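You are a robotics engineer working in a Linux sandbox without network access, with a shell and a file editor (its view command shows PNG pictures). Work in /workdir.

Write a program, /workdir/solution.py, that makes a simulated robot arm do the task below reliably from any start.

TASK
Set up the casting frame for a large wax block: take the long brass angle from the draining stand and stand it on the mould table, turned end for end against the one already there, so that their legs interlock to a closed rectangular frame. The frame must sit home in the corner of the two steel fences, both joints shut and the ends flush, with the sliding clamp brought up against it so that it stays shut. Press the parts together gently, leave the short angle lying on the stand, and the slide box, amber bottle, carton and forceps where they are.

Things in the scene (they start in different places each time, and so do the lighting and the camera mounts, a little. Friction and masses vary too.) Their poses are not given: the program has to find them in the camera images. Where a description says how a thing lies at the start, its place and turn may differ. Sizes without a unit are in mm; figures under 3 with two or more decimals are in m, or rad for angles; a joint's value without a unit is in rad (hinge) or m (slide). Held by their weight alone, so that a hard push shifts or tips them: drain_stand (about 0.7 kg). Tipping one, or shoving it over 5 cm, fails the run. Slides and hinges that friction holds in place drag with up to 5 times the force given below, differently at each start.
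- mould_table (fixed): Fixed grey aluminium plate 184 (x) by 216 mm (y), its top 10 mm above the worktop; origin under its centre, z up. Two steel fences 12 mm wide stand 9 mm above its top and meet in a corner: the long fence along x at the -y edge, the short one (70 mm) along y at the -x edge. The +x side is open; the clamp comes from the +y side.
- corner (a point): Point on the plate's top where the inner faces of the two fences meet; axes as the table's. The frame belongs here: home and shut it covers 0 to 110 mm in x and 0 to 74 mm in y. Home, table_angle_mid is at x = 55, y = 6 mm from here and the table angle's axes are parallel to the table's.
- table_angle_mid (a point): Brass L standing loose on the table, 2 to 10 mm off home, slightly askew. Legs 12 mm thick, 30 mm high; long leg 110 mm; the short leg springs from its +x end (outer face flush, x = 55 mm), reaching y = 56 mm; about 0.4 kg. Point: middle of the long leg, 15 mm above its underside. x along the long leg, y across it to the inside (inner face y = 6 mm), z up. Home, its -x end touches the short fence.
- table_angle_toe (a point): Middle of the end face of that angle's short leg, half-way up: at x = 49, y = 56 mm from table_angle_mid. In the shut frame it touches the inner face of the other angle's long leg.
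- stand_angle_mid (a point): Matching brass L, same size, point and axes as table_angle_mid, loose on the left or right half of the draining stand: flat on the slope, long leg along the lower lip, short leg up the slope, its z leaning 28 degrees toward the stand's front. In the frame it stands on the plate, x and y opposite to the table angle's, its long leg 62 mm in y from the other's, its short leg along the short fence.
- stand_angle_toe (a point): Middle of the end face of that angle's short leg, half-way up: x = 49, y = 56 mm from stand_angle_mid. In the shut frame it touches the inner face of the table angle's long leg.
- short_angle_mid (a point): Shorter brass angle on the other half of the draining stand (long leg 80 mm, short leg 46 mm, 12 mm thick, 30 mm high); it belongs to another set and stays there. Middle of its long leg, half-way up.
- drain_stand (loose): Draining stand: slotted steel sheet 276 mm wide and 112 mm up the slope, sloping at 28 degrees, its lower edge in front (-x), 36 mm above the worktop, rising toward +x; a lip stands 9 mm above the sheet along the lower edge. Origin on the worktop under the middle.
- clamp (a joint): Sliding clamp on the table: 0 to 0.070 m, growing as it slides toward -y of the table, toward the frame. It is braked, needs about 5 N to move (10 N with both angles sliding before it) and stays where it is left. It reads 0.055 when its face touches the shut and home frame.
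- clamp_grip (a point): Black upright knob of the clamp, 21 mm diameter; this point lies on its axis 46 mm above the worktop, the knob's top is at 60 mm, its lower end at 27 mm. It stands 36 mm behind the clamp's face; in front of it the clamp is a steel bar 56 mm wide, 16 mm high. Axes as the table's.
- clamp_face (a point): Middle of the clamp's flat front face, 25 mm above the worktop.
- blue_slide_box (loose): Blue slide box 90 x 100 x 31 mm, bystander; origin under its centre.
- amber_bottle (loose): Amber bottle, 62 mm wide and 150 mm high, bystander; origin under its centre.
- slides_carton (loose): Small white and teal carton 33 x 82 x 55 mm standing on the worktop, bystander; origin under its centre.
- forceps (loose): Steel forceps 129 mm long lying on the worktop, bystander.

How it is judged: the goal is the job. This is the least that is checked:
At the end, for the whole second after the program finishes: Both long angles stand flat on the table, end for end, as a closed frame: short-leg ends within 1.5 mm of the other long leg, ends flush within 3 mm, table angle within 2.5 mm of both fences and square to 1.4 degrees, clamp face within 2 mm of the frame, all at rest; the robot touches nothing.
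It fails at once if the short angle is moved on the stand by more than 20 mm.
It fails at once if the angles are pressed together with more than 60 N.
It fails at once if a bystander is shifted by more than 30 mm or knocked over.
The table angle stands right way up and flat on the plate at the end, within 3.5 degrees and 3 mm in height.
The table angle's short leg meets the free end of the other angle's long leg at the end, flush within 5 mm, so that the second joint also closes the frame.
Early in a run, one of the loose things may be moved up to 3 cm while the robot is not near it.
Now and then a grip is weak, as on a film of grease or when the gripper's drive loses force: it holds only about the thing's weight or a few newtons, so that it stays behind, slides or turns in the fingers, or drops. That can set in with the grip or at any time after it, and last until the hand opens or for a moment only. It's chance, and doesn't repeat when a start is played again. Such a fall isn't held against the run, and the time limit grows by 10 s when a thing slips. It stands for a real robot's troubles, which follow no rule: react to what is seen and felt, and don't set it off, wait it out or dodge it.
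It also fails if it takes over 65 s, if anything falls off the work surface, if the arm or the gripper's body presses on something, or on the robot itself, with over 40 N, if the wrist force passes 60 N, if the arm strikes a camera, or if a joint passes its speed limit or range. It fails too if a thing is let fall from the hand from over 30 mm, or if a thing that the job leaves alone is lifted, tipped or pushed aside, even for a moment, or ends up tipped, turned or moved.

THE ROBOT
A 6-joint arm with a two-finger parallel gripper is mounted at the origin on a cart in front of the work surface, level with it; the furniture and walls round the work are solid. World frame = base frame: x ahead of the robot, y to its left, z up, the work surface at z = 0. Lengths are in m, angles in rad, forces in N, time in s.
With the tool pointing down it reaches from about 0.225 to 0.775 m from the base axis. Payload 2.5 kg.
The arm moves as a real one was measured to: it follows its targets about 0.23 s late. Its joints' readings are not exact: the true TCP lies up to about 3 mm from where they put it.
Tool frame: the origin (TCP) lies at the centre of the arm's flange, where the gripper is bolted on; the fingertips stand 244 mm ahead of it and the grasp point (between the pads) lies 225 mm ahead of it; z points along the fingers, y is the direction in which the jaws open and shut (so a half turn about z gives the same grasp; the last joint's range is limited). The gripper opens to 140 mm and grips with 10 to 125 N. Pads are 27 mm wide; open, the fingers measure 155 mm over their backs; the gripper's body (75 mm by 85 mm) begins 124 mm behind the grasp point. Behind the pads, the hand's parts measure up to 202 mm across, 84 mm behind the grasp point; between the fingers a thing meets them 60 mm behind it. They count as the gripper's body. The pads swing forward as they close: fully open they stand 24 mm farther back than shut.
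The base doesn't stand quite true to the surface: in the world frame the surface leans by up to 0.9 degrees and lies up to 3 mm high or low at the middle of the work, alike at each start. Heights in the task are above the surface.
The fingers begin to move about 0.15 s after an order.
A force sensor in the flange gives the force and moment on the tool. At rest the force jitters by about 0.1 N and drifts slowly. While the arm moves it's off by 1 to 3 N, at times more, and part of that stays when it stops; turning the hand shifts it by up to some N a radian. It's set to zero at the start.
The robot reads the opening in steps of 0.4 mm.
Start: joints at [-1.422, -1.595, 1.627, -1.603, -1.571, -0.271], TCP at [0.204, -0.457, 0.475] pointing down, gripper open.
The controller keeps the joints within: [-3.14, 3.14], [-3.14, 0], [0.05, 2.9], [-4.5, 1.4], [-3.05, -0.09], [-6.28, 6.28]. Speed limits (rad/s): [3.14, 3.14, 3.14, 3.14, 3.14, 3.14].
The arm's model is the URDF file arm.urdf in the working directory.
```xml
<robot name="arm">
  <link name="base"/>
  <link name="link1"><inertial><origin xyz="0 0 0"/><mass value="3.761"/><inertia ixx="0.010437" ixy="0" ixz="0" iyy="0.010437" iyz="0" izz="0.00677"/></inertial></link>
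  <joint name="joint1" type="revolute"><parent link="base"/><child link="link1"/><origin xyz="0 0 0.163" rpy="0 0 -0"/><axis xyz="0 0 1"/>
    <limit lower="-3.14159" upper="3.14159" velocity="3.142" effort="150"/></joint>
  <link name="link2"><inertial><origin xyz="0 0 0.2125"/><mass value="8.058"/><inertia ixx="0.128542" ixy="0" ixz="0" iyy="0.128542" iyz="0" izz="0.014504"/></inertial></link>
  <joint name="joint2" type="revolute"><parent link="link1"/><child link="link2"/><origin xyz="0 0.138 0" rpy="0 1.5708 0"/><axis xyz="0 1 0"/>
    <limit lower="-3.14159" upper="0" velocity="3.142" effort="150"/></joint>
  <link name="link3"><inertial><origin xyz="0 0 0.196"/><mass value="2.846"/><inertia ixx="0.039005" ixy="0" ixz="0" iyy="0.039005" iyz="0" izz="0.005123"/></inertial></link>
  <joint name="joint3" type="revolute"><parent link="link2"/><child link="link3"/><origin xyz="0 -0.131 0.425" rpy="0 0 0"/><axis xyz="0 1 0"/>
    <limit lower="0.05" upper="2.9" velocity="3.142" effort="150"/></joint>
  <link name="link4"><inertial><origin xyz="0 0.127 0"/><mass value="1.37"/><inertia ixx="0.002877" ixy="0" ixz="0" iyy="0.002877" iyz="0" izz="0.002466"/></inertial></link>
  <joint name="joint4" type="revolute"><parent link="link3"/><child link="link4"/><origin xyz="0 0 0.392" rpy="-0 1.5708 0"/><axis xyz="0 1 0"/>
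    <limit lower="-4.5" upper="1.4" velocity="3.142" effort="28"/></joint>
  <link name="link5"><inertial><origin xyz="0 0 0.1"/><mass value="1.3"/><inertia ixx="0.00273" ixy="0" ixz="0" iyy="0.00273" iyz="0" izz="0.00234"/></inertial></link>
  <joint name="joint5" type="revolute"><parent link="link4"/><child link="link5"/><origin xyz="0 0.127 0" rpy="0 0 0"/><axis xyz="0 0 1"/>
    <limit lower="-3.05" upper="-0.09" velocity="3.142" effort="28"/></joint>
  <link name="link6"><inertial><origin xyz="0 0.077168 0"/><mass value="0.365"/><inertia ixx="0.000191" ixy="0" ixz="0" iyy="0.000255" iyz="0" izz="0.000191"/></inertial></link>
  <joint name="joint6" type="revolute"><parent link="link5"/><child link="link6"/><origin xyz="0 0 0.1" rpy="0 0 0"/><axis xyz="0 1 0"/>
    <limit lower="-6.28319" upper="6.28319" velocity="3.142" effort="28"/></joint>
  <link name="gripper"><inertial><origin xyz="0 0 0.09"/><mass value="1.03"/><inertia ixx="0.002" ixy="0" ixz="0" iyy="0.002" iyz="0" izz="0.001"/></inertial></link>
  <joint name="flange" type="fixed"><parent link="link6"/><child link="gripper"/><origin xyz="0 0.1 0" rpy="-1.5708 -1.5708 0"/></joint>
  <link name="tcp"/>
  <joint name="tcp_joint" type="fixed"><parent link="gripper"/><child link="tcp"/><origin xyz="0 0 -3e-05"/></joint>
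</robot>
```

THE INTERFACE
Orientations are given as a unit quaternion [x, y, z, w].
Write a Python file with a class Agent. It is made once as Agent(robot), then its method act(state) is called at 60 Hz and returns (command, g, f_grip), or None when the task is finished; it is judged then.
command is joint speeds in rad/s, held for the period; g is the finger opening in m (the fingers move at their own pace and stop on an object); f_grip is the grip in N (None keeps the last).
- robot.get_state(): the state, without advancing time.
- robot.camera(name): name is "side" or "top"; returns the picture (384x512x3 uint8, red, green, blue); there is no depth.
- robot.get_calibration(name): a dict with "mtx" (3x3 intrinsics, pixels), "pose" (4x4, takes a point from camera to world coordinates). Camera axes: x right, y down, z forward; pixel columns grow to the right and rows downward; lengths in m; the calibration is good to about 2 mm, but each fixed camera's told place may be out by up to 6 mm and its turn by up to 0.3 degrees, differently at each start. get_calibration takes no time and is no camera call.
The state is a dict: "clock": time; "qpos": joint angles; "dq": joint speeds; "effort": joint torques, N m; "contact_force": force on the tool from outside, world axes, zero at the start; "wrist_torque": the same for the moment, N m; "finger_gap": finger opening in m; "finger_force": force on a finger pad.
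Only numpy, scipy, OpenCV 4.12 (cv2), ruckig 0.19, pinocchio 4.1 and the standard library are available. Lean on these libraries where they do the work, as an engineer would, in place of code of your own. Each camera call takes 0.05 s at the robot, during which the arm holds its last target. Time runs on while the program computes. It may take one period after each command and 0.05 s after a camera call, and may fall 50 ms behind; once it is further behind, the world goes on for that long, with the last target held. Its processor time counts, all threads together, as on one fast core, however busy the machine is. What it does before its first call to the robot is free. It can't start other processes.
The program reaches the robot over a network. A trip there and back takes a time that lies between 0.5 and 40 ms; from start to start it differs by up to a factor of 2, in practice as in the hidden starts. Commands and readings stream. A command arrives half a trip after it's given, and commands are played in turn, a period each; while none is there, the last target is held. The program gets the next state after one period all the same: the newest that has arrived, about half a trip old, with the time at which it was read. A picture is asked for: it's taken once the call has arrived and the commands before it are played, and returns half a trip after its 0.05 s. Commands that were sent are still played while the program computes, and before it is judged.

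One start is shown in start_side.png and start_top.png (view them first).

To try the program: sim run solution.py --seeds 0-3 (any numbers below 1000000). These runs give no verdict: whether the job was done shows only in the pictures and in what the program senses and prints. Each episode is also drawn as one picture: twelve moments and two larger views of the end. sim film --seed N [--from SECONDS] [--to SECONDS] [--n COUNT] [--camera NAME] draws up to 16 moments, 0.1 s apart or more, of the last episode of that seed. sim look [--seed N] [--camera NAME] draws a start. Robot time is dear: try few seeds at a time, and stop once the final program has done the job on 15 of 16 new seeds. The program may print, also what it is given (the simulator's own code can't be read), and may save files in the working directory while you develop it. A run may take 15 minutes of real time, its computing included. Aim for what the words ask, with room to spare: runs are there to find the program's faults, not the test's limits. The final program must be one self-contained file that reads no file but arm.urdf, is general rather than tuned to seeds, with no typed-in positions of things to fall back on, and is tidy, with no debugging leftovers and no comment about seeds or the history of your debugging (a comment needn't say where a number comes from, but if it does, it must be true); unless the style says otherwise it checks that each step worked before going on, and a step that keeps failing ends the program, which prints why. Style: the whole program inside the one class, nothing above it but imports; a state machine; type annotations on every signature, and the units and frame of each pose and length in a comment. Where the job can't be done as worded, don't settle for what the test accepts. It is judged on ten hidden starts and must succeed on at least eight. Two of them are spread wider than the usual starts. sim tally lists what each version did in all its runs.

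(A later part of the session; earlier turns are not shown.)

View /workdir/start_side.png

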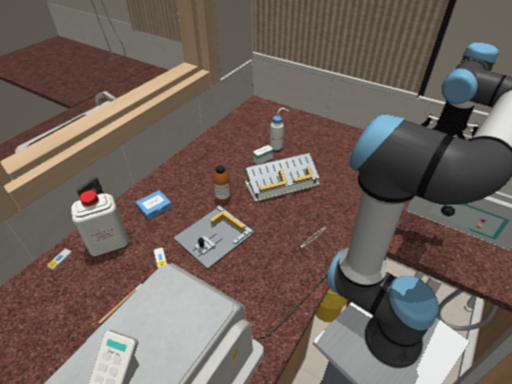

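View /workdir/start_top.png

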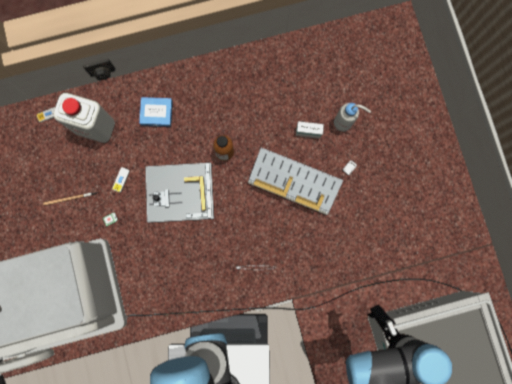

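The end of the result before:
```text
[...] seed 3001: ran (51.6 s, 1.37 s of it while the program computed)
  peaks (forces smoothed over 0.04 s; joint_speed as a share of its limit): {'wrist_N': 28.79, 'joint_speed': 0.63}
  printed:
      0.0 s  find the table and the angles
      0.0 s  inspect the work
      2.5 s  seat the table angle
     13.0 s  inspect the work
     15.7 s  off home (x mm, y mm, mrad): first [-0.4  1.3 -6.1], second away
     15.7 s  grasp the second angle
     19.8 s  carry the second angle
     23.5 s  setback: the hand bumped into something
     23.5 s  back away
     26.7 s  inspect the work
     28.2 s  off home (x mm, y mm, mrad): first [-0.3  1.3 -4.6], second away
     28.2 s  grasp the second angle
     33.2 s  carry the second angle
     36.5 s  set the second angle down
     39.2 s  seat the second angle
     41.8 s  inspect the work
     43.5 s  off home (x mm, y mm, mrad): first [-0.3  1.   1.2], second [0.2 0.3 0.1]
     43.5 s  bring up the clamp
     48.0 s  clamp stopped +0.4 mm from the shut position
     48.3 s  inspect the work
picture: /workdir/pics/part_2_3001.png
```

View /workdir/pics/part_2_3001.png

```bash
cd /workdir && md5sum solution.py && sed -n 1,480p solution.py
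```

```bash
cd /workdir && sed -n 480,1000p solution.py
```

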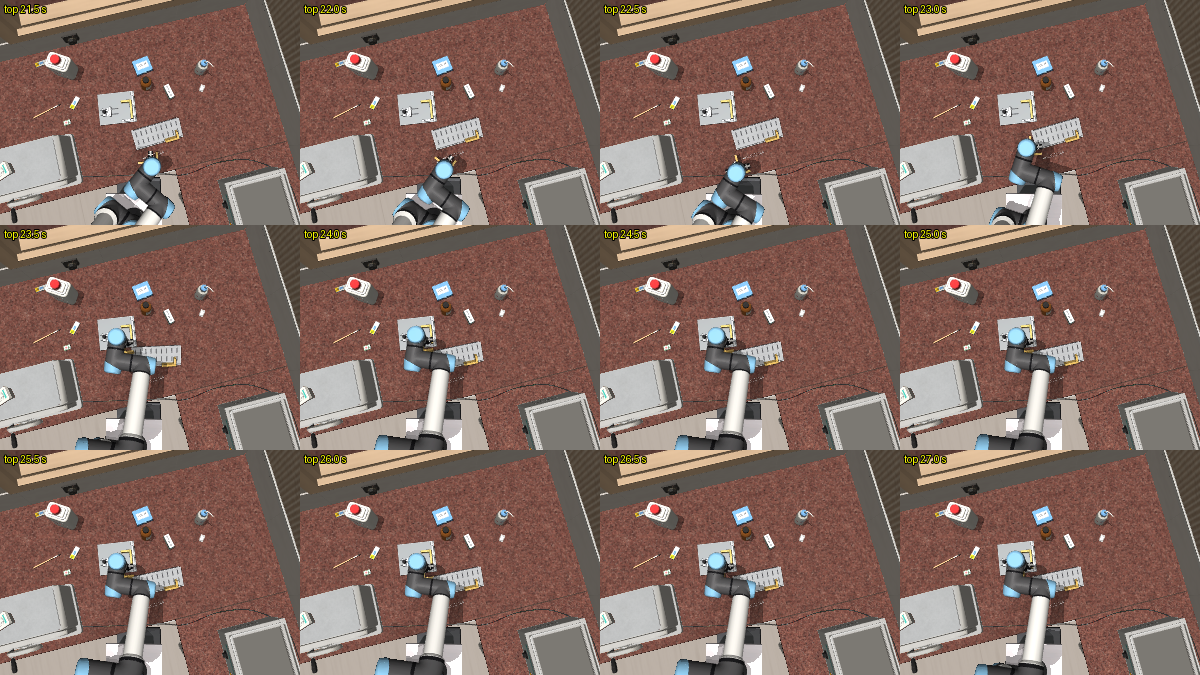

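```text
293b65ae875a9e48c76f481677a66f59  solution.py
from collections import Counter
from enum import Enum
from typing import Any, Callable, Generator, NamedTuple, Optional, Sequence

import cv2
import numpy as np
import pinocchio as pin
import ruckig
from scipy.optimize import approx_fprime, least_squares


class Agent:
    """Closes the brass casting frame on the mould table and clamps it.

    Lengths are in m, angles in rad, forces in N and times in s; px are pixels.
    A pose is a 4x4 matrix from a body's frame to the world frame, unless said otherwise.
      corner frame: at the corner of the fences on the plate's top, with the table's axes.
      angle frame:  at the middle of the long leg, x along it, y toward the toe, z up.
      stand frame:  on the worktop under the middle of the lip, x toward the slope's top.
      hand frame:   between the shut fingertips, y along the jaws, z back toward the wrist.
    A hand target is [x, y, z, yaw, pitch, roll] of the hand frame in the world frame.
    The "first" angle is the one on the table, the "second" the long one from the stand.

    Each state is a generator that yields once per control period and returns the next state.
    """

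    class State(Enum):
        SURVEY = "find the table and the angles"
        INSPECT = "inspect the work"
        SEAT_FIRST = "seat the table angle"
        GRASP = "grasp the second angle"
        CARRY = "carry the second angle"
        SET_DOWN = "set the second angle down"
        SEAT_SECOND = "seat the second angle"
        CLAMP = "bring up the clamp"
        RETREAT = "back away"
        DONE = "done"
        FAILED = "failed"

    class Setback(Exception):
        """A step's check has failed."""

    class View(NamedTuple):
        """One camera's picture, reduced to a channel that is about 1 on the thing sought."""
        image: np.ndarray
        visible: np.ndarray  # 1 where the picture is to be used, else 0
        projection: np.ndarray  # 3x4, world frame (m) to px
        eye: np.ndarray  # camera centre, world frame, m

    # The arm and the hand.
    PERIOD = 1 / 60  # s
    LEAD = 0.12  # s, targets run this far ahead, to cancel the slowest part of the arm's lag
    SETTLE = 0.25  # s, until the arm has caught up with a target that has stopped
    JOINT_SPEED = 2.7  # rad/s
    FINGER_REACH = 0.244  # m, flange to shut fingertips
    FINGER_THICK = 0.0075  # m, along hand y
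    PAD_HALF = 0.0135  # m, along hand x
    FLEX = 8e-5  # m/N, sideways give of the fingertips that the joint readings don't show
    BUMP = 25.0  # N, a change of wrist force that stops a free move
    GRIP_FIRM, GRIP_LIGHT = 50.0, 12.0  # N
    ASTRIDE = 0.028  # m, opening that leaves a leg free between the pads
    TRAVEL_Z = 0.19  # m, world z of the fingertips that clears the bottle
    CARRY_HEIGHT = 0.048  # m, of the carried angle's underside above the plate
    MAX_TRIES = 5  # of any one step

    # The angles, in the angle frame, m.
    LONG = (0.110, 0.062)  # outer lengths of the two legs
    SHORT = (0.080, 0.046)
    THICK, HEIGHT = 0.012, 0.030
    BALANCE_X = 0.015  # centre of mass of a long angle

    # The table, in the corner frame, m.
    PLATE = (-0.018, 0.166, -0.018, 0.198)  # x and y limits
    PLATE_Z, FENCE_Z = 0.010, 0.009  # plate above worktop, fences above plate
    FIRST_HOME, SECOND_HOME = (0.055, 0.006, 0.015), (0.055, 0.068, 0.015)
    KNOB_X, KNOB_OPEN_Y, KNOB_SHUT_Y = 0.055, 0.165, 0.110
    KNOB_RADIUS, KNOB_CROWN_Z = 0.0105, 0.041  # its top is taken as a ball centred at this z

    HOME_LIMITS = (0.002, 0.0022, 0.018)  # x (m), y (m), yaw (rad) off home, as seen at the end

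    # Ways to rest: roll about the long leg (rad), height of the angle's middle above the floor (m).
    UPRIGHT, ON_STAND = (0.0, 0.015), (np.radians(28), 0.052)
    ON_ITS_BACK, UPSIDE_DOWN = (np.pi / 2, 0.006), (np.pi, 0.015)

    # How far a fit may stray from its guess: world x, y, z (m), turns about them (rad); 0 is fixed.
    RESTING = (0.02, 0.02, 0.0, 0.0, 0.0, 0.3)
    PROPPED = (0.02, 0.02, 0.015, 0.2, 0.2, 0.3)

    # Weights of red, green and blue: BRASS ignores grey and the worktop, GREY the worktop.
    BRASS = np.float32([-0.14, 0.76, -0.63]) / 45
    GREY = np.float32([-0.58, 0.0, 1.0]) / 70
    BLUR = 0.7  # px, of the cameras
    GOOD_MATCH = 0.8  # share of an angle's outline that must be seen

    def __init__(self, robot: Any) -> None:
        cv2.setNumThreads(1)
        self.model = pin.buildModelFromUrdf("arm.urdf")
        self.data = self.model.createData()
        self.flange = self.model.getFrameId("tcp")
        self.flange_to_hand = pin.SE3(self.pose((0, 0, self.FINGER_REACH), roll=np.pi))
        self.long_angle = self.angle_faces(*self.LONG)
        self.short_angle = self.angle_faces(*self.SHORT)

        self.robot = robot
        self.cameras = {name: dict(robot.get_calibration(name)) for name in ("top", "side")}
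        self.sensed = robot.get_state()
        self.joints = np.array(self.sensed["qpos"])  # rad, the controller's joint targets
        self.target = self.to_target(self.hand(), 0.0)  # hand target
        self.velocity = np.zeros(6)  # of the hand target, m/s and rad/s
        self.opening, self.grip = 0.0, self.GRIP_FIRM  # m, N

        # Poses, all set by survey().
        self.corner = self.first = self.second = self.short = self.stand = np.eye(4)
        # Places, and the shift that makes the side camera agree with the top one there (m, world).
        self.side_shifts = []
        self.hold = np.eye(4)  # pose of the gripping hand in the angle frame
        self.landing_roll = 0.0  # rad, at which the held angle is to be set down
        self.drag = 0.0  # N, of the clamp's brake
        self.touched = False  # the corner has been felt, and the cameras aligned with it
        self.handled = False  # the second angle has been gripped, so it may lie anyhow
        self.seated = False  # the second angle has been felt to meet the fence and the first
        self.clamped = False  # the clamp has been felt to meet the shut frame
        self.tries = Counter()  # by state
        self.machine = self.run()

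    def act(self, state: dict) -> Optional[tuple[np.ndarray, float, float]]:
        """Advance one period; returns joint speeds (rad/s), opening (m) and grip (N)."""
        self.sensed = state
        try:
            next(self.machine)
        except StopIteration:
            return None
        speeds = (self.solve(self.target + self.LEAD * self.velocity) - self.joints) / self.PERIOD
        speeds /= max(1.0, np.abs(speeds).max() / self.JOINT_SPEED)
        self.joints = self.joints + speeds * self.PERIOD
        return speeds, self.opening, self.grip

    # ------------------------------------------------------------------ state machine

    def run(self) -> Generator[None, None, None]:
        """Run states until the job is done or one step has been tried too often."""
        states = self.State
        steps = {states.SURVEY: self.survey, states.INSPECT: self.inspect,
                 states.SEAT_FIRST: self.seat_first, states.GRASP: self.grasp,
                 states.CARRY: self.carry, states.SET_DOWN: self.set_down,
                 states.SEAT_SECOND: self.seat_second, states.CLAMP: self.clamp,
                 states.RETREAT: self.retreat}
        state, reason = states.SURVEY, ""
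        while state not in (states.DONE, states.FAILED):
            if self.tries[state] >= self.MAX_TRIES:
                self.report(f"giving up: cannot {state.value}: {reason}")
                state = states.FAILED
                continue
            self.report(state.value)
            try:
                following = yield from steps[state]()
                if state not in (states.INSPECT, states.RETREAT):
                    self.tries[state] += 1
                    reason = "the result keeps failing the inspection"
            except self.Setback as setback:
                reason = str(setback)
                self.report(f"setback: {reason}")
                self.tries[state] += 1
                following = state if state is states.SURVEY else states.RETREAT
            state = following
        self.report(state.value)

    def report(self, text: str) -> None:
        """Print a line with the time."""
        print(f"{self.sensed['clock']:5.1f} s  {text}")

    def survey(self) -> Generator[None, None, State]:
        """From the start pose, find the table and the three angles, and compare the two cameras."""
        yield
        top, side, picture = self.photograph()
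        grey = top._replace(image=picture @ self.GREY)
        shape = self.long_angle
        guesses = self.search(shape, 0.0, self.PLATE_Z + self.HEIGHT / 2, top, count=3)
        guess = max(guesses, key=lambda pose: self.plate_cover(pose, grey))
        self.first = self.fit([shape], [guess], [self.RESTING], [top])[0]
        self.require(self.match(shape, self.first, top) > self.GOOD_MATCH
                     and self.plate_cover(self.first, grey) > 0.7, "no angle seen on a grey plate")
        self.corner = self.fit_table(grey, top)

        rest = self.without(top, shape, self.first)
        self.second = self.locate(shape, [self.ON_STAND], [rest])
        self.short = self.locate(self.short_angle, [self.ON_STAND],
                                 [self.without(rest, shape, self.second)])
        middle = self.relative(self.second, self.short)[0, 3] / 2  # m, second angle's x
        self.stand = self.pose((*(self.second @ [middle, 0, 0, 1])[:2], 0),
                               self.yaw(self.second) + np.pi / 2)

        for shape, pose in ((shape, self.first), (shape, self.second),
                            (self.short_angle, self.short)):
            seen = self.fit([shape], [pose], [self.RESTING], [side], blurs=(3, 1.5, 0))[0]
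            if self.match(shape, seen, side) > self.GOOD_MATCH:
                self.side_shifts.append((pose[:3, 3], pose[:3, 3] - seen[:3, 3]))
        return self.State.INSPECT

    def inspect(self) -> Generator[None, None, State]:
        """Move out of the cameras' way, measure the work, and choose the next step."""
        yield from self.clear_view()
        top, side, picture = self.photograph()
        self.measure_angles(top, side)
        if not self.touched:
            return self.State.SEAT_FIRST
        first = self.offset(self.first, self.FIRST_HOME, 0.0)
        second = self.offset(self.second, self.SECOND_HOME, np.pi)
        in_slot = self.in_slot(self.second)
        self.report(f"off home (x mm, y mm, mrad): first {np.round(first * 1e3, 1)}, "
                    f"second {np.round(second * 1e3, 1) if in_slot else 'away'}")

        in_the_way = not in_slot and np.hypot(*second[:2]) < 0.13
        if self.astray(first, self.State.SEAT_FIRST) and not in_the_way:
            return self.State.SEAT_FIRST
        if not in_slot:
            return self.State.GRASP
        if not self.seated or self.astray(second, self.State.SEAT_SECOND):
            return self.State.SEAT_SECOND
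        if (not self.clamped or np.any(np.abs([first, second, second - first]) > self.HOME_LIMITS)
                or self.measure_knob(top, picture) > self.KNOB_SHUT_Y + 0.006):
            return self.State.CLAMP
        return self.State.DONE

    def seat_first(self) -> Generator[None, None, State]:
        """Push the table angle against both fences with shut fingers.

        The first time, contacts with the plate and the fences show where the corner really is.
        """
        doubt = 0.004 if self.touched else 0.019  # m, sideways uncertainty of the corner
        angle = self.relative(self.corner, self.first)  # pose in the corner frame
        inside = (0.008, self.THICK / 2 + self.FINGER_THICK + doubt, 0, 1)  # m, angle frame
        x, y = (angle @ inside)[:2]  # m, corner frame
        z = 0.005  # m, corner frame: low, so that the angle cannot tip over a fence
        self.opening, self.grip = 0.0, self.GRIP_FIRM
        yield from self.come_down(x, y, 0.012)
        if not self.touched:
            self.shift_corner(2, (yield from self.push(2, 0.0, 0.012, 1.0, 0.008, "plate")))
        yield from self.move(self.at(x, y, z))
        shut = self.THICK + self.FINGER_THICK  # m, corner y of the hand
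        felt = yield from self.push(1, shut, doubt, 6.0, 0.016, "long fence")
        y = shut + 0.006  # m, corner frame: clear of the long leg
        if not self.touched:
            self.shift_corner(1, felt - shut)
            yield from self.move(self.at(x, y, z))
            felt = yield from self.push(0, self.PAD_HALF, doubt, 3.0, 0.016, "short fence")
            self.shift_corner(0, felt - self.PAD_HALF)
            x, self.touched = self.PAD_HALF + 0.008, True

        shut = self.LONG[0] + self.PAD_HALF  # m, corner x of the hand
        behind = shut + angle[0, 3] - self.FIRST_HOME[0] + 0.006  # m, corner x
        lane = self.THICK + 0.001  # m, corner y: in line with the long leg and the centre of mass
        over = self.HEIGHT + 0.018  # m, corner z
        yield from self.move(self.at(x, y, z))
        yield from self.move(self.at(x, y, over), self.at(behind, lane, over), blend=0.008)
        yield from self.move(self.at(behind, lane, z), speed=0.1)
        yield from self.push(0, shut, 0.004, 6.0, 0.012, "short fence")
        self.first = self.corner @ self.pose(self.FIRST_HOME)
        yield from self.move(self.at(shut + 0.004, lane, z))
        return self.State.INSPECT

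    def grasp(self) -> Generator[None, None, State]:
        """Grip the second angle, wherever it lies."""
        self.hold, self.landing_roll = self.choose_hold()
        on_stand = self.rests_like(self.second, self.ON_STAND[0])
        spare = 0.0015 if on_stand else 0.0  # m, angle y and z: away from the stand's lip
        grip = self.second @ self.pose((0, spare, spare)) @ self.hold  # pose of the hand
        self.require(grip[2, 2] > np.cos(0.8), "the angle lies so that the hand cannot get at it")
        near_yaw = self.yaw(self.corner) + np.pi / 4  # rad, between the two ways of setting down

        def above(height: float) -> np.ndarray:
            """Hand target this far (m) back from the grip, along the fingers."""
            return self.to_target(grip @ self.pose((0, 0, height)), near_yaw)

        corners = self.vertices(self.long_angle, self.relative(grip, self.second))  # hand frame
        clear = corners[:, 2].max() + 0.012  # m, back from the grip: past the whole angle
        self.opening, self.grip, self.seated = 0.034, self.GRIP_LIGHT, False
        aloft = np.r_[above(0.1)[:2], self.TRAVEL_Z, above(0)[3:]]  # hand target
        yield from self.move(aloft, above(clear + 0.03), above(clear), blend=0.025)
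        yield from self.move(above(0.009), speed=0.02, stop=self.touching)
        self.require(not self.touching(), "a finger met something beside the angle")
        yield from self.move(above(0.0), speed=0.012, stop=self.touching)
        if self.touching():
            yield from self.move(self.backed_off(0.002))
        self.handled = True
        for opening in np.linspace(self.opening, 0.0, 36):
            self.opening = opening
            yield
        self.grip = self.GRIP_FIRM
        yield from self.wait(0.2)
        if not self.holding() or self.sensed["finger_gap"] > self.THICK + 0.003:
            yield from self.let_go()
            raise self.Setback("the fingers did not close on a leg")
        return self.State.CARRY

    def carry(self) -> Generator[None, None, State]:
        """Lift the angle, level it and take it low round the stand's front to above its place."""
        goal = self.drop_off() + [0, 0, self.CARRY_HEIGHT, 0, 0, 0]  # hand target
        underside = self.vertices(self.long_angle, self.second)[:, 2].min() - self.corner[2, 3]  # m
        picked = self.target  # hand target, as are lifted and the route's points
        lifted = picked + [0, 0, max(0.025, self.CARRY_HEIGHT - underside), 0, 0, 0]
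        lane, flank = -0.1, 0.23  # m, stand x and |y| at which the turning angle clears the stand
        start, end = (np.linalg.solve(self.stand, [*place[:3], 1]) for place in (lifted, goal))
        route = []
        if abs(start[1]) < flank and self.floor(lifted[:3]) < self.corner[2, 3]:
            if start[0] > lane:
                route.append(np.r_[(self.stand @ [lane, start[1], 0, 1])[:2], goal[2],
                                   lifted[3], 0, 0])
            if end[0] > lane:
                route.append(np.r_[(self.stand @ [lane, np.clip(end[1], -flank, flank), 0, 1])[:2],
                                   goal[2:]])

        def lost() -> bool:
            """Whether the angle has left the fingers; until then, keep track of it."""
            if self.holding():
                self.second = self.hand() @ np.linalg.inv(self.hold)
            return not self.holding()

        def weak() -> bool:
            """Whether the grip has lost its force, or the angle."""
            return lost() or self.sensed["finger_force"] < self.GRIP_FIRM / 2

        yield from self.move(lifted, speed=0.08, stop=weak)
        if weak():
            yield from self.put_down(picked[2])
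            raise self.Setback("the grip went weak, so the angle was put back")
        yield from self.move(*route, goal, speed=0.3, blend=0.025, stop=lost)
        self.require(not lost(), "the angle slipped out of the fingers")
        return self.State.SET_DOWN

    def set_down(self) -> Generator[None, None, State]:
        """Lower the angle onto the plate. Unless it landed upright as planned, look at it next."""
        goal = self.drop_off()  # hand target
        yield from self.move(goal + [0, 0, 0.022, 0, 0, 0], speed=0.08)
        yield from self.put_down(goal[2] - 0.012)
        first = self.offset(self.first, self.FIRST_HOME, 0.0)
        as_planned = (self.landing_roll == 0.0 and abs(self.target[2] - goal[2]) < 0.005
                      and not self.astray(first, self.State.SEAT_FIRST))
        return self.State.SEAT_SECOND if as_planned else self.State.RETREAT

    def put_down(self, lowest: float) -> Generator[None, None, None]:
        """Lower the hand, at most to a world z (m), until the angle is borne; then let go."""
        yield from self.wait(self.SETTLE)
        hanging = self.sensed["contact_force"][2]  # N

        def borne() -> bool:
            """Whether something takes more than the angle's weight, or the angle is gone."""
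            return self.sensed["contact_force"][2] > hanging + 6.0 or not self.holding()

        yield from self.move(np.r_[self.target[:2], lowest, self.target[3:]], speed=0.016,
                             stop=borne)
        self.second = self.hand() @ np.linalg.inv(self.hold)
        self.require(self.holding(), "the angle slipped out of the fingers")
        yield from self.let_go()

    def let_go(self) -> Generator[None, None, None]:
        """Open the fingers just clear of what is between them."""
        self.opening = max(self.ASTRIDE, self.sensed["finger_gap"] + 0.012)
        yield from self.wait(0.45)
        self.require(self.sensed["finger_gap"] > self.opening - 0.003, "the fingers did not open")

    def seat_second(self) -> Generator[None, None, State]:
        """With the open fingers astride its long leg, push the angle to the fence, then shut."""
        self.opening, self.grip = self.ASTRIDE, self.GRIP_FIRM
        z = self.HEIGHT / 2  # m, corner frame, as are x and y: above the fences
        if self.target[2] > self.at(0, 0, self.HEIGHT)[2]:
            x, y = (self.relative(self.corner, self.second) @ [self.BALANCE_X, 0, 0, 1])[:2]
            yield from self.come_down(x, y, self.HEIGHT + 0.012)
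            yield from self.move(self.at(x, y, z), speed=0.02, stop=self.touching)
            self.require(not self.touching(), "a finger met something beside the angle")
        yield from self.push(0, self.THICK + self.PAD_HALF, 0.004, 6.0, 0.012, "short fence")
        x, y = self.SECOND_HOME[0] - 0.010, self.relative(self.corner, self.hand())[1, 3]
        yield from self.move(self.at(x, y, z))
        shut = self.LONG[1] + self.THICK - self.ASTRIDE / 2  # m, corner y of the hand
        yield from self.push(1, shut, 0.004, 8.0, 0.012, "table angle")
        self.second, self.seated = self.corner @ self.pose(self.SECOND_HOME, np.pi), True
        yield from self.move(self.at(x, shut + 0.006, z))
        return self.State.INSPECT

    def clamp(self) -> Generator[None, None, State]:
        """Push the knob from behind with shut fingers until the force rises above the brake's.

        The hand leans toward the frame, which keeps its body over the plate and clear of
        tall equipment beside the table.
        """
        lean = np.radians(20)
        z = 0.032  # m, corner frame: above the clamp's bar
        reach = ((self.KNOB_RADIUS + self.FINGER_THICK) / np.cos(lean)
                 + (self.KNOB_CROWN_Z - z) * np.tan(lean))  # m, corner y from knob's axis to hand
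        start, shut = self.KNOB_OPEN_Y + reach + 0.004, self.KNOB_SHUT_Y + reach  # m, corner y
        self.opening, self.grip = 0.0, self.GRIP_FIRM
        yield from self.come_down(self.KNOB_X, start, z, lean)
        drag = [0.0]  # N, while the clamp slides freely

        def jammed() -> bool:
            """Note the drag; tell whether it is more than any brake's."""
            drag.append(self.pad_force())
            return drag[-1] > 38.0

        yield from self.move(self.at(self.KNOB_X, shut + 0.003, z, lean), speed=0.04, bump=45.0,
                             stop=jammed)
        self.require(drag[-1] <= 38.0, "the clamp met something on its way")
        self.drag = max(self.drag, float(np.median(drag[-30:])))
        felt = yield from self.push(1, shut, 0.004, self.drag + 8.0, 0.008, "frame")
        self.report(f"clamp stopped {(felt - shut) * 1e3:+.1f} mm from the shut position")
        self.require(felt < shut + 0.0018, "the clamp stopped before the frame was shut")
        self.clamped = True
        yield from self.move(self.at(self.KNOB_X, shut + 0.005, z, lean))
        return self.State.INSPECT

    def retreat(self) -> Generator[None, None, State]:
        """Put down anything still held, and draw the hand back along its fingers."""
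        if self.holding():
            yield from self.put_down(0.008)
        yield from self.move(self.backed_off(0.04), speed=0.15, bump=np.inf)
        return self.State.INSPECT

    def require(self, condition: bool, complaint: str) -> None:
        """End the present step with a setback unless the condition holds."""
        if not condition:
            raise self.Setback(complaint)

    # ------------------------------------------------------------------ geometry

    @staticmethod
    def pose(position: Sequence[float], yaw: float = 0.0, pitch: float = 0.0,
             roll: float = 0.0) -> np.ndarray:
        """Pose from a position (m) and angles (rad), both in the parent frame."""
        matrix = np.eye(4)
        matrix[:3, :3] = pin.rpy.rpyToMatrix(roll, pitch, yaw)
        matrix[:3, 3] = position
        return matrix

    @staticmethod
    def relative(frame: np.ndarray, pose: np.ndarray) -> np.ndarray:
        """A world pose, expressed in the given frame."""
        return np.linalg.solve(frame, pose)

    @staticmethod
    def yaw(pose: np.ndarray) -> float:
        """Heading (rad) of a pose's x axis in its parent frame."""
        return float(np.arctan2(pose[1, 0], pose[0, 0]))

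    @staticmethod
    def to_target(hand: np.ndarray, near_yaw: float) -> np.ndarray:
        """Hand target for a hand pose, with its yaw within half a turn of near_yaw (rad)."""
        roll, pitch, yaw = pin.rpy.matrixToRpy(hand[:3, :3].copy())
        return np.r_[hand[:3, 3], np.unwrap([near_yaw, yaw])[1], pitch, roll]

    def at(self, x: float, y: float, z: float, lean: float = 0.0) -> np.ndarray:
        """Hand target at a point (m, corner frame), jaws along y, leaning (rad) toward -y."""
        return np.r_[(self.corner @ [x, y, z, 1])[:3], self.yaw(self.corner), 0, lean]

    def backed_off(self, distance: float) -> np.ndarray:
        """Hand target a distance (m) back from the present pose, along the fingers."""
        return self.to_target(self.hand() @ self.pose((0, 0, distance)), self.target[3])

    def choose_hold(self) -> tuple[np.ndarray, float]:
        """The steepest grip on the second angle: hand pose (angle frame) and landing roll (rad).

        Upright, it is gripped across the long leg, over its centre of mass unless that keeps
        failing. Fallen over, it is gripped across the short leg, rolled past its tipping point
        and let settle, which brings it a quarter turn nearer to upright.
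        """
        x = self.BALANCE_X - 0.012 * max(0, self.tries[self.State.GRASP] - 1)  # m, angle frame
        on_short_leg = ((self.LONG[0] - self.THICK) / 2, 0.028, 0)  # m, angle frame
        holds = [(self.pose((x, 0, 0), np.pi), 0.0)]
        for roll, _ in (self.ON_ITS_BACK, self.UPSIDE_DOWN):
            leaning = self.pose(on_short_leg, roll=np.radians(20) - roll)
            holds.append((leaning @ self.pose((0, 0, 0), -np.pi / 2), roll - np.radians(60)))
        return max(holds, key=lambda hold: (self.second @ hold[0])[2, 2])

    def drop_off(self) -> np.ndarray:
        """Hand target that stands the held angle on the plate, clear of the fence and the first."""
        _, proud, skew = self.offset(self.first, self.FIRST_HOME, 0.0)  # m, rad
        # Room left (m, corner frame) is greater for an angle that has yet to settle.
        clear = np.array([0.022, 0.016, 0] if self.landing_roll else [0.008, 0.005, 0])
        clear[1] += np.clip(proud + abs(skew) * self.LONG[0] / 2, 0, 0.02)
        angle = self.pose(self.SECOND_HOME + clear, np.pi, roll=self.landing_roll)  # corner frame
        angle[2, 3] -= self.vertices(self.long_angle, angle)[:, 2].min()
```

```text
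        angle[2, 3] -= self.vertices(self.long_angle, angle)[:, 2].min()
        return self.to_target(self.corner @ angle @ self.hold, self.yaw(self.corner))

    def offset(self, angle: np.ndarray, home: Sequence[float], home_yaw: float) -> np.ndarray:
        """How far an angle's pose is from a home in the corner frame: x (m), y (m), yaw (rad)."""
        local = self.relative(self.corner, angle)
        return np.r_[local[:2, 3] - home[:2], self.yaw(local @ self.pose((0, 0, 0), -home_yaw))]

    def astray(self, offset: np.ndarray, seating: State) -> bool:
        """Whether an angle this far off home (m, m, rad) needs its seating step again.

        The clamp takes up a little in y and yaw but nothing in x, so a doubtful x gets one more go.
        """
        fussy = not self.clamped and self.tries[seating] < 2
        limits = (0.0013 if fussy else self.HOME_LIMITS[0], 0.004, 0.05)  # m, m, rad
        return bool(np.any(np.abs(offset) > limits))

    def in_slot(self, angle: np.ndarray) -> bool:
        """Whether the second angle, at this pose, can be slid home without lifting it."""
        x, y, turn = self.offset(angle, self.SECOND_HOME, np.pi)
        height = self.relative(self.corner, angle)[2, 3] - self.HEIGHT / 2  # m, above the plate
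        return bool(-0.003 < x < 0.035 and -0.003 < y < 0.028 and abs(turn) < 0.15
                    and self.rests_like(angle, 0.0) and height < 0.004)

    @staticmethod
    def rests_like(angle: np.ndarray, roll: float) -> bool:
        """Whether an angle's pose has its long leg level and about this roll (rad)."""
        return bool(angle[2, :3] @ [0, np.sin(roll), np.cos(roll)] > np.cos(0.1))

    def floor(self, place: np.ndarray) -> float:
        """World z (m) of the plate or the worktop under a place (m, world frame)."""
        x, y = np.linalg.solve(self.corner, [*place, 1])[:2]
        left, right, front, back = self.PLATE
        return self.corner[2, 3] - (0.0 if left < x < right and front < y < back else self.PLATE_Z)

    @staticmethod
    def vertices(shape: np.ndarray, pose: np.ndarray) -> np.ndarray:
        """The corners (m) of a body's faces, four to a face, in the parent frame of its pose."""
        return shape[:, :12].reshape(-1, 3) @ pose[:3, :3].T + pose[:3, 3]

    def shift_corner(self, axis: int, distance: float) -> None:
        """Move the cameras, and all they have seen, a distance (m) along a corner frame axis."""
        shift = self.corner[:3, axis] * distance
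        for camera in self.cameras.values():
            camera["pose"] = self.pose(shift) @ camera["pose"]
        self.corner, self.first, self.second, self.short, self.stand = self.pose(shift) @ np.array(
            [self.corner, self.first, self.second, self.short, self.stand])

    # ------------------------------------------------------------------ motion and touch

    def hand(self) -> np.ndarray:
        """Pose of the hand, by the joint readings."""
        pin.framesForwardKinematics(self.model, self.data, np.asarray(self.sensed["qpos"]))
        return (self.data.oMf[self.flange] * self.flange_to_hand).homogeneous

    def solve(self, target: np.ndarray) -> np.ndarray:
        """Joint angles (rad) for a hand target, near the present ones and within the limits."""
        goal = pin.SE3(self.pose(target[:3], *target[3:])) * self.flange_to_hand.inverse()
        joints = self.joints.copy()
        for _ in range(30):
            pin.framesForwardKinematics(self.model, self.data, joints)
            error = pin.log6(self.data.oMf[self.flange].actInv(goal)).vector
            if np.abs(error).max() < 1e-6:
                break
            jacobian = pin.computeFrameJacobian(self.model, self.data, joints, self.flange)
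            step = np.linalg.solve(jacobian.T @ jacobian + 1e-5 * np.eye(6), jacobian.T @ error)
            joints += step / max(1.0, np.abs(step).max() / 0.4)
        return np.clip(joints, self.model.lowerPositionLimit + 0.02,
                       self.model.upperPositionLimit - 0.02)

    def pad_force(self) -> float:
        """Total force (N) on the two pads."""
        return 2 * self.sensed["finger_force"]

    def touching(self) -> bool:
        """Whether a finger touches anything."""
        return self.pad_force() > 0.5

    def holding(self) -> bool:
        """Whether the closing fingers are held apart by something."""
        return bool(self.opening == 0.0 and self.sensed["finger_gap"] > 0.005)

    def wait(self, duration: float) -> Generator[None, None, None]:
        """Hold the target for a duration (s)."""
        for _ in range(round(duration / self.PERIOD)):
            yield

    def halt(self) -> None:
        """Stop a slow move at once, where the hand now is."""
        self.target, self.velocity = self.to_target(self.hand(), self.target[3]), np.zeros(6)

    def move(self, *route: np.ndarray, speed: float = 0.45, blend: float = 0.0, bump: float = BUMP,
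             stop: Optional[Callable[[], bool]] = None) -> Generator[None, None, None]:
        """Go through hand targets at up to speed (m/s), cutting corners by blend (m).

        Ends early if stop() holds, and with a setback if the wrist force changes by bump (N).
        """
        planner, plan, step = (ruckig.Ruckig(6, self.PERIOD), ruckig.InputParameter(6),
                               ruckig.OutputParameter(6))
        plan.synchronization = ruckig.Synchronization.Phase
        plan.current_position, plan.current_velocity = self.target, self.velocity
        plan.max_velocity = [speed] * 3 + [1.4] * 3  # m/s, rad/s
        plan.max_acceleration = [1.3] * 3 + [3.0] * 3  # m/s^2, rad/s^2
        plan.max_jerk = [12.0] * 3 + [25.0] * 3  # m/s^3, rad/s^3
        resting = np.array(self.sensed["contact_force"])  # N, world axes
        route, bumped = list(route), False
        while True:
            if len(route) > 1 and np.linalg.norm((route[0] - self.target)[:3]) <= blend:
                route.pop(0)
            plan.target_position = route[0]
            moving = planner.update(plan, step) == ruckig.Result.Working
            step.pass_to_input(plan)
            self.target, self.velocity = np.array(step.new_position), np.array(step.new_velocity)
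            yield
            bumped = np.linalg.norm(self.sensed["contact_force"] - resting) > bump
            if bumped or (stop is not None and stop()):
                break
            if not moving and len(route) == 1:
                return
        if bumped or np.linalg.norm(self.velocity[:3]) < 0.05:
            self.halt()
        while np.abs(self.velocity).max() > 0.01:
            self.velocity = self.velocity * 0.85
            self.target = self.target + self.velocity * self.PERIOD
            yield
        self.velocity = np.zeros(6)
        self.require(not bumped, "the hand bumped into something")

    def come_down(self, x: float, y: float, z: float,
                  lean: float = 0.0) -> Generator[None, None, None]:
        """Travel to above a point (m, corner frame), then straight down, leaning (rad) to -y."""
        goal = self.at(x, y, z, lean)  # hand target
        yield from self.move(np.r_[goal[:2], self.TRAVEL_Z, goal[3:]], goal, blend=0.02)

    def push(self, axis: int, expected: float, doubt: float, force: float, speed: float,
             what: str) -> Generator[None, None, float]:
        """Push down a corner frame axis (0, 1, 2: -x, -y, -z) until the fingers feel a force (N).

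        The stop is sought at speed (m/s), within doubt (m) of the expected coordinate (m).
        Returns the hand's coordinate (m, corner frame) at the stop.
        """
        backward = -self.corner[:3, axis]
        resting = self.sensed["contact_force"] @ backward - self.pad_force()  # N
        pace = 0.0  # m/s
        while True:
            ahead = (self.corner[:3, 3] - self.target[:3]) @ backward - expected  # m, to the stop
            pace = min(pace + 0.4 * self.PERIOD, speed + 6.0 * max(0.0, ahead - doubt), 0.06)
            self.velocity = np.r_[backward * pace, 0, 0, 0]
            self.target = self.target + self.velocity * self.PERIOD
            yield
            felt = self.pad_force()
            found = self.relative(self.corner, self.hand())[axis, 3] + self.FLEX * felt
            bumped = resting - self.sensed["contact_force"] @ backward > force + 10.0
            if felt > force or bumped or found < expected - doubt:
                break
        self.halt()
        self.require(felt > force or not bumped, "the hand bumped into something")
        self.require(found >= expected - doubt, f"did not feel the {what}")
        self.require(found <= expected + doubt, f"stopped short of the {what}")
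        return float(found)

    # ------------------------------------------------------------------ keeping out of view

    def arm_spheres(self, joints: np.ndarray) -> np.ndarray:
        """Spheres that cover the arm at joint angles (rad): rows of world x, y, z, radius (m)."""
        pin.forwardKinematics(self.model, self.data, joints)
        # Joint, a point in that joint's frame (m), and the radius there (m).
        spine = ((1, (0, 0, -0.16), 0.08), (1, (0, 0, 0), 0.08), (2, (0, 0.02, 0), 0.08),
                 (2, (0, 0.02, 0.425), 0.08), (3, (0, 0, 0), 0.07), (4, (0, -0.01, 0), 0.06),
                 (5, (0, 0, -0.01), 0.06), (6, (0, -0.01, 0), 0.06), (6, (0, 0.14, 0), 0.05),
                 (6, (0, 0.24, 0), 0.075), (6, (0, 0.33, 0), 0.03))
        knots = np.array([[*self.data.oMi[joint].act(np.array(point, float)), radius]
                          for joint, point, radius in spine])
        return np.linspace(knots[:-1], knots[1:], 10).reshape(-1, 4)

    def hidden(self, spheres: np.ndarray, camera: str, points: np.ndarray) -> bool:
        """Whether any sphere lies between a camera and any of the points (m, world frame)."""
        eye = self.cameras[camera]["pose"][:3, 3]
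        rays = (points - eye) / np.linalg.norm(points - eye, axis=1, keepdims=True)
        misses = np.linalg.norm(np.cross((spheres[:, :3] - eye)[:, None], rays), axis=2)
        return bool(np.any(misses < spheres[:, 3:]))

    def table_points(self) -> np.ndarray:
        """Points (m, world frame) spread over the frame's place and the clamp's track."""
        return np.array([(self.corner @ [x, y, 0.02, 1])[:3] for x in (-0.015, 0.055, 0.135)
                         for y in (-0.015, 0.04, 0.1, 0.185)])

    def clear_view(self) -> Generator[None, None, None]:
        """Rise and move to a near spot from which the arm does not hide the work.

        Each inspection that has failed makes the arm keep farther off.
        """
        margin = [0, 0, 0, min(0.04 * self.tries[self.State.INSPECT], 0.08)]  # m, on the radii
        table, slot = self.table_points(), self.at(*self.SECOND_HOME)
        if self.touched and not self.in_slot(self.second):
            work = self.second[:3, 3]  # m, world frame, as are the points needed in view
            square = np.mgrid[-1:1:4j, -1:1:4j, 0:0:1j].reshape(3, -1).T
            needed = work * [1, 1, 0.5] + square * (0.11 if self.handled else 0.085)
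            # Also wished for: camera, points, and the detour (m) that seeing them is worth.
            wished = [("top", table, 0.2), ("side", (needed + work) / 2, 0.6 * self.handled)]
            yaw = self.to_target(self.second @ self.choose_hold()[0], slot[3] + np.pi / 4)[3]
        else:
            work, needed, wished, yaw = slot[:3], table, [], slot[3]
        # Hand targets well clear of the robot's base and no farther out than the work itself.
        spots = [np.r_[work[:2] - (back, right), self.TRAVEL_Z, yaw, 0, 0]
                 for back in np.arange(-0.12, 0.33, 0.04) for right in np.arange(-0.4, 0.45, 0.04)]
        spots = [spot for spot in spots if np.hypot(*spot[:2]) < 0.68
                 and 0.3 < spot[0] < max(work[0], slot[0]) + 0.01 and spot[1] < slot[1] - 0.1]
        best, lowest = None, np.inf
        for spot in sorted(spots, key=lambda spot: np.linalg.norm(spot[:2] - work[:2])):
            cost = np.linalg.norm(spot[:2] - work[:2])  # m
            if cost >= lowest:
                break
            spheres = self.arm_spheres(self.solve(spot))
            if not self.hidden(spheres, "top", needed):
                cost += 1.0 * self.hidden(spheres + margin, "top", needed)
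                cost += sum(worth * self.hidden(spheres, camera, points)
                            for camera, points, worth in wished)
                if cost < lowest:
                    best, lowest = spot, cost
        self.require(best is not None, "the arm cannot get out of the top camera's view")
        risen = np.r_[self.target[:2], max(self.target[2], self.TRAVEL_Z), self.target[3:]]
        yield from self.move(risen, best, blend=0.04)
        yield from self.wait(self.SETTLE)

    # ------------------------------------------------------------------ vision

    def photograph(self) -> tuple[View, View, np.ndarray]:
        """Brass views of the top and side cameras, without the arm, and the top picture itself."""
        pictures = {name: self.robot.camera(name).astype(np.float32) for name in self.cameras}
        spheres = self.arm_spheres(np.asarray(self.sensed["qpos"]))
        views = []
        for name, camera in self.cameras.items():
            view = self.View(pictures[name] @ self.BRASS, np.ones(pictures[name].shape[:2], "f4"),
                             camera["mtx"] @ np.linalg.inv(camera["pose"])[:3],
                             camera["pose"][:3, 3])
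            depths = spheres[:, :3] @ view.projection[2, :3] + view.projection[2, 3]  # m
            for pixel, radius in zip(self.project(view, spheres[:, :3]),
                                     camera["mtx"][0, 0] * spheres[:, 3] / depths):
                cv2.circle(view.visible, tuple(pixel.astype(int).tolist()), int(abs(radius)), 0, -1)
            views.append(view)
        return views[0], views[1], pictures["top"]

    @staticmethod
    def project(view: View, points: np.ndarray) -> np.ndarray:
        """Pixels (column, row) of points (m, world frame)."""
        pixels = points @ view.projection[:, :3].T + view.projection[:, 3]
        return pixels[..., :2] / pixels[..., 2:]

    @staticmethod
    def unproject(view: View, pixels: np.ndarray, height: float) -> np.ndarray:
        """Points (m, world frame) seen at pixels (column, row), given their world z (m)."""
        rays = np.insert(pixels, 2, 1.0, axis=-1) @ np.linalg.inv(view.projection[:, :3]).T
        return view.eye + rays * (height - view.eye[2]) / rays[..., 2:]

    @staticmethod
    def box_faces(low: Sequence[float], high: Sequence[float], tone: float = 1.0) -> np.ndarray:
        """Faces of a box between two corners (m, body frame).

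        Each is a row of four vertices, the outward normal, and the box's brightness.
        """
        faces = []
        for axis in range(3):
            for sign, level in ((-1, low[axis]), (1, high[axis])):
< truncated 34 characters >.roll([[0, 0, 0], [0, 1, 0], [0, 1, 1], [0, 0, 1]], axis, 1),
                                high, low)
                quad[:, axis] = level
                faces.append([*quad.ravel(), *sign * np.eye(3)[axis], tone])
        return np.array(faces)

    def angle_faces(self, long_leg: float, short_leg: float) -> np.ndarray:
        """Faces of an angle with the given outer leg lengths (m), in the angle frame."""
        x, y, z = long_leg / 2, self.THICK / 2, self.HEIGHT / 2
        toe = self.box_faces((x - self.THICK, y, -z), (x, short_leg - y, z))
        return np.vstack([self.box_faces((-x, -y, -z), (x, y, z)), np.delete(toe, 2, axis=0)])

    def window(self, view: View, shapes: Sequence[np.ndarray], poses: Sequence[np.ndarray],
               margin: int) -> tuple[slice, slice]:
        """Rows and columns of the picture that hold the bodies, with a margin (px)."""
        pixels = self.project(view, np.vstack(list(map(self.vertices, shapes, poses))))[:, ::-1]
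        size = np.array(view.image.shape)
        low = np.clip(pixels.min(0).astype(int) - margin, 0, size - 2)
        high = np.clip(pixels.max(0).astype(int) + margin + 2, low + 2, size)
        return slice(low[0], high[0]), slice(low[1], high[1])

    def render(self, view: View, shapes: Sequence[np.ndarray], poses: Sequence[np.ndarray],
               window: tuple[slice, slice], blur: float = BLUR) -> np.ndarray:
        """How the bodies would look in a window of the view, blurred by blur (px)."""
        fine = 6  # drawn this much larger, then shrunk
        quads = np.vstack(list(map(self.vertices, shapes, poses))).reshape(-1, 4, 3)
        normals = np.vstack([shape[:, 12:15] @ pose[:3, :3].T
                             for shape, pose in zip(shapes, poses)])
        sight = view.eye - quads.mean(1)
        facing = np.sum(normals * sight, 1) / np.linalg.norm(sight, axis=1)
        tones = np.concatenate([shape[:, 15] for shape in shapes]) * (
            0.27 + 0.35 * np.maximum(normals[:, 2], 0) + 0.38 * facing)
        rows, columns = window
        size = (columns.stop - columns.start, rows.stop - rows.start)
        outlines = (self.project(view, quads) - (columns.start, rows.start) + 0.5) * fine - 0.5
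        outlines = np.round(outlines * 16).astype(np.int32)
        canvas = np.zeros((size[1] * fine, size[0] * fine), np.uint8)
        for face in np.argsort(quads[..., 2].mean(1) + 0.001 * normals[:, 2]):
            if facing[face] > 0:
                cv2.fillConvexPoly(canvas, outlines[face], float(160 * tones[face]), shift=4)
        small = cv2.resize(canvas, size, interpolation=cv2.INTER_AREA).astype(np.float32) / 160
        return cv2.GaussianBlur(small, (0, 0), blur)

    def misfit(self, view: View, shapes: Sequence[np.ndarray], poses: Sequence[np.ndarray],
               window: tuple[slice, slice], blur: float = 0.0) -> np.ndarray:
        """Picture minus rendering in a window, both blurred by a further blur (px).

        The rendering's brightness follows the picture's locally, which allows for shadows.
        """
        seen, visible = view.image[window], view.visible[window]
        if blur:
            seen = cv2.GaussianBlur(seen, (0, 0), blur)
        drawn = self.render(view, shapes, poses, window, float(np.hypot(self.BLUR, blur))) * visible
        gain = ((cv2.blur(seen * drawn, (11, 11)) + 1e-3)
                / (cv2.blur(drawn * drawn, (11, 11)) + 1e-3))
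        return (seen * visible - np.clip(gain, 0.55, 1.4) * drawn).ravel()

    def fit(self, shapes: Sequence[np.ndarray], guesses: Sequence[np.ndarray],
            spreads: Sequence[Sequence[float]], views: Sequence[View],
            blurs: Sequence[float] = (1.5, 0)) -> list[np.ndarray]:
        """Poses near the guesses at which the bodies best explain the views, coarse to fine."""
        spreads = np.array(spreads)
        free = spreads > 0
        units = np.tile([0.001] * 3 + [0.02] * 3, (len(shapes), 1))[free]  # m and rad per unit
        windows = [self.window(view, shapes, guesses, int(4 + 2 * blurs[0])) for view in views]

        def poses(change: np.ndarray) -> list[np.ndarray]:
            """The guesses, shifted and turned about world axes by a change (in units)."""
            moves = np.zeros(spreads.shape)
            moves[free] = change * units
            return [pin.SE3(pin.exp3(move[3:]) @ guess[:3, :3], guess[:3, 3] + move[:3]).homogeneous
                    for move, guess in zip(moves, guesses)]

        def errors(change: np.ndarray, blur: float) -> np.ndarray:
            """Misfit of all views, and the pull back toward the guesses."""
            moved = poses(change)
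            return np.concatenate([self.misfit(view, shapes, moved, window, blur)
                                   for view, window in zip(views, windows)]
                                  + [0.2 * change * units / spreads[free]])

        def slopes(change: np.ndarray, blur: float) -> np.ndarray:
            """Jacobian of the errors, by steps longer than the rendering's grain."""
            return approx_fprime(change - 0.3, errors, 0.6 + 0.4 * blur, blur)

        change = np.zeros(free.sum())
        for blur in blurs:
            change = least_squares(errors, change, slopes, args=(blur,), loss="soft_l1",
                                   f_scale=0.15, x_scale=5.0, ftol=2e-3, max_nfev=8).x
        return poses(change)

    def stencil(self, drawn: np.ndarray) -> np.ndarray:
        """Weights that sum to 1 over a body's outline, and to about 0 over any broad patch."""
        solid = np.minimum(2 * drawn, 1)
        weights = solid - cv2.GaussianBlur(solid, (0, 0), 4)
        return weights / max(float(np.sum(weights * solid)), 1e-6)

    def match(self, shape: np.ndarray, pose: np.ndarray, view: View) -> float:
        """Share of a body's outline that shows in the view at this pose."""
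        window = self.window(view, [shape], [pose], 1)
        solid = np.minimum(2 * self.render(view, [shape], [pose], window), 1)
        seen = np.clip(2.5 * view.image[window], 0, 1) * view.visible[window]
        return float(np.sum(solid * np.minimum(seen, solid)) / max(np.sum(solid * solid), 1e-6))

    def search(self, shape: np.ndarray, roll: float, height: float, view: View,
               count: int = 1) -> list[np.ndarray]:
        """Rough poses, best first, of an angle with a given roll (rad) and world z (m)."""
        in_front = self.box_faces((0.22, -0.55, 0), (0.85, 0.55, 0))  # m, world frame: within reach
        reach = self.window(view, [in_front], [np.eye(4)], 0)
        seen = np.clip(2 * view.image[reach], 0, 1) * view.visible[reach]
        seen = cv2.GaussianBlur(seen, (0, 0), 1.0)
        origin = np.array([reach[1].start, reach[0].start])  # px
        column, row = origin + np.array(seen.shape[::-1]) // 2
        middle = self.unproject(view, np.array([column, row], float), height)
        around = (slice(row - 30, row + 31), slice(column - 30, column + 31))
        yaws = np.radians(np.arange(0, 360, 10))
        scores = np.array([cv2.filter2D(seen, -1, self.stencil(self.render(
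            view, [shape], [self.pose(middle, yaw, roll=roll)], around))) for yaw in yaws])
        best, poses = scores.max(0), []
        for _ in range(count):
            column, row = cv2.minMaxLoc(best)[3]
            place = self.unproject(view, origin + np.array([column, row], float), height)
            poses.append(self.pose(place, yaws[scores[:, row, column].argmax()], roll=roll))
            cv2.circle(best, (column, row), 22, 0, -1)
        return poses

    def explained(self, shape: np.ndarray, pose: np.ndarray, views: Sequence[View]) -> float:
        """How much of the brass in the views an angle at this pose accounts for."""
        total = 0.0
        for view in views:
            window = self.window(view, [shape], [pose], 3)
            total += (np.sum((view.image * view.visible)[window] ** 2)
                      - np.sum(self.misfit(view, [shape], [pose], window) ** 2))
        return float(total)

    def locate(self, shape: np.ndarray, rests: Sequence[tuple[float, float]],
               views: Sequence[View], propped: bool = False) -> np.ndarray:
        """Pose of an angle that rests in one of the given ways, or if allowed is propped up askew.

        It is searched for in the first view and fitted to all of them.
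        """
        poses = []
        for roll, height in rests:
            guess = self.search(shape, roll, height, views[0])[0]
            floor = self.floor(guess[:3, 3])
            guess[:3, 3] = self.unproject(views[0], self.project(views[0], guess[:3, 3]),
                                          floor + height)
            for turn in (0.0, np.pi) if (roll, height) == self.ON_ITS_BACK else (0.0,):
                turned = self.pose(guess[:3, 3], self.yaw(guess) + turn, roll=roll)
                poses += self.fit([shape], [turned], [self.RESTING], views[:1])
        poses.sort(key=lambda pose: -self.explained(shape, pose, views))
        pose = poses[0]
        if propped:
            askew = max((self.fit([shape], [guess], [self.PROPPED], views, (2.5, 1, 0))[0]
                         for guess in poses[:2]), key=lambda fit: self.explained(shape, fit, views))
            tilted = askew[2, :3] @ pose[2, :3] < np.cos(0.12)  # rad
            raised = abs(askew[2, 3] - pose[2, 3]) > 0.014  # m
            better = self.explained(shape, askew, views) > 1.03 * self.explained(shape, pose, views)
            if better and (tilted or raised):
                pose = askew
        self.require(self.match(shape, pose, views[0]) > self.GOOD_MATCH,
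                     "an angle is not in sight")
        return pose

    def without(self, view: View, shape: np.ndarray, pose: np.ndarray) -> View:
        """The view with a body, at a known pose, taken out of it."""
        window = self.window(view, [shape], [pose], 3)
        image = view.image.copy()
        image[window] = self.misfit(view, [shape], [pose], window).reshape(image[window].shape)
        return view._replace(image=image)

    def plate_cover(self, angle: np.ndarray, grey: View) -> float:
        """Share of the plate that is grey, supposing that the angle at this pose is near home."""
        corner = angle @ np.linalg.inv(self.pose(self.FIRST_HOME))
        grid = np.mgrid[0:0.15:12j, 0:0.18:12j, 0:0:1j].reshape(3, -1).T  # m, corner frame
        pixels = self.project(grey, grid @ corner[:3, :3].T + corner[:3, 3]).astype(np.float32)
        return float(np.mean(cv2.remap(grey.image, pixels[None], None, cv2.INTER_LINEAR) > 0.3))

    def fit_table(self, grey: View, brass: View) -> np.ndarray:
        """Pose of the corner frame, from the plate's edges, starting from the table angle."""
        left, right, front, back = self.PLATE
        table = np.vstack([  # the plate and the two fences, m, corner frame
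            self.box_faces((left, front, -self.PLATE_Z), (right, back, 0)),
            self.box_faces((left + 0.002, -0.012, 0), (right - 0.002, 0, self.FENCE_Z), 1.15),
            self.box_faces((-0.012, 0, 0), (0, 0.070, self.FENCE_Z), 1.15)])
        corner = self.first @ np.linalg.inv(self.pose(np.add(self.FIRST_HOME, (0.005, 0.004, 0))))
        for band, blurs in ((13, (1.5,)), (6, (0,))):  # px
            outline = np.array([corner @ [x, y, 0, 1] for x, y in
                                ((left, front), (right, front), (right, back), (left, back))])
            edges = cv2.polylines(np.zeros_like(grey.visible),
                                  [np.round(self.project(grey, outline[:, :3])).astype(np.int32)],
                                  True, 1, band)
            view = grey._replace(visible=grey.visible * edges * (np.abs(brass.image) < 0.35))
            corner = self.fit([table], [corner], [self.RESTING], [view], blurs)[0]
        return corner

    def aligned(self, side: View, place: np.ndarray) -> View:
        """The side view, shifted to agree with the top view near a place (m, world frame)."""
        _, shift = min(self.side_shifts, key=lambda known: np.linalg.norm(known[0] - place),
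                       default=(place, np.zeros(3)))
        return side._replace(projection=side.projection @ self.pose(-shift), eye=side.eye + shift)

    def measure_frame(self, top: View) -> bool:
        """Fit both long angles together, flat on the plate; tells whether they were found there."""
        shapes = [self.long_angle] * 2
        flat = [self.pose((*pose[:2, 3], self.corner[2, 3] + self.HEIGHT / 2), self.yaw(pose))
                for pose in (self.first, self.second)]
        poses = self.fit(shapes, flat, [self.RESTING] * 2, [top])
        found = min(self.match(self.long_angle, pose, top) for pose in poses) > 0.9
        if found:
            self.first, self.second = poses
        return found

    def measure_angles(self, top: View, side: View) -> None:
        """Update the poses of the long angles that matter now, and of the stand if it has moved."""
        shape = self.long_angle
        if self.in_slot(self.second) and self.measure_frame(top):
            return
        place = self.box_faces((0, 0, 0), (0.125, 0.075, 0.03))  # m, corner frame: the frame's
        table = self.window(top, [place], [self.corner], 1)
        if top.visible[table].mean() > 0.9:
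            self.first = self.fit([shape], [self.first], [self.RESTING], [top])[0]
            if self.match(shape, self.first, top) < self.GOOD_MATCH:
                near = np.zeros_like(top.visible)
                near[table] = 1
                near = cv2.dilate(near, np.ones((21, 21))) * top.visible
                self.first = self.locate(shape, [self.UPRIGHT], [top._replace(visible=near)])
        if self.handled:
            views = [top, self.aligned(side, self.second[:3, 3])]
            for other in ((shape, self.first), (self.short_angle, self.short)):
                views = [self.without(view, *other) for view in views]
            rests = (self.ON_STAND, self.UPRIGHT, self.ON_ITS_BACK, self.UPSIDE_DOWN)
            self.second = self.locate(shape, rests, views, propped=True)
            if self.in_slot(self.second):
                self.measure_frame(top)
        elif self.touched:
            found = self.locate(shape, [self.ON_STAND], [self.without(top, shape, self.first)])
            moved = found @ np.linalg.inv(self.second)
            self.second, self.short, self.stand = found, moved @ self.short, moved @ self.stand

    def measure_knob(self, top: View, picture: np.ndarray) -> float:
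        """Corner frame y (m) of the clamp's knob: the darkest knob-sized patch on its track."""
        grid = np.mgrid[0.049:0.061:7j, 0.090:0.180:91j, 0.034:0.034:1j][..., 0].T  # corner frame
        pixels = self.project(top, grid @ self.corner[:3, :3].T + self.corner[:3, 3])
        track = cv2.remap(picture.max(2), pixels.astype(np.float32), None, cv2.INTER_LINEAR)
        return float(grid[cv2.blur(track, (1, 21)).mean(1).argmin(), 0, 1])
```

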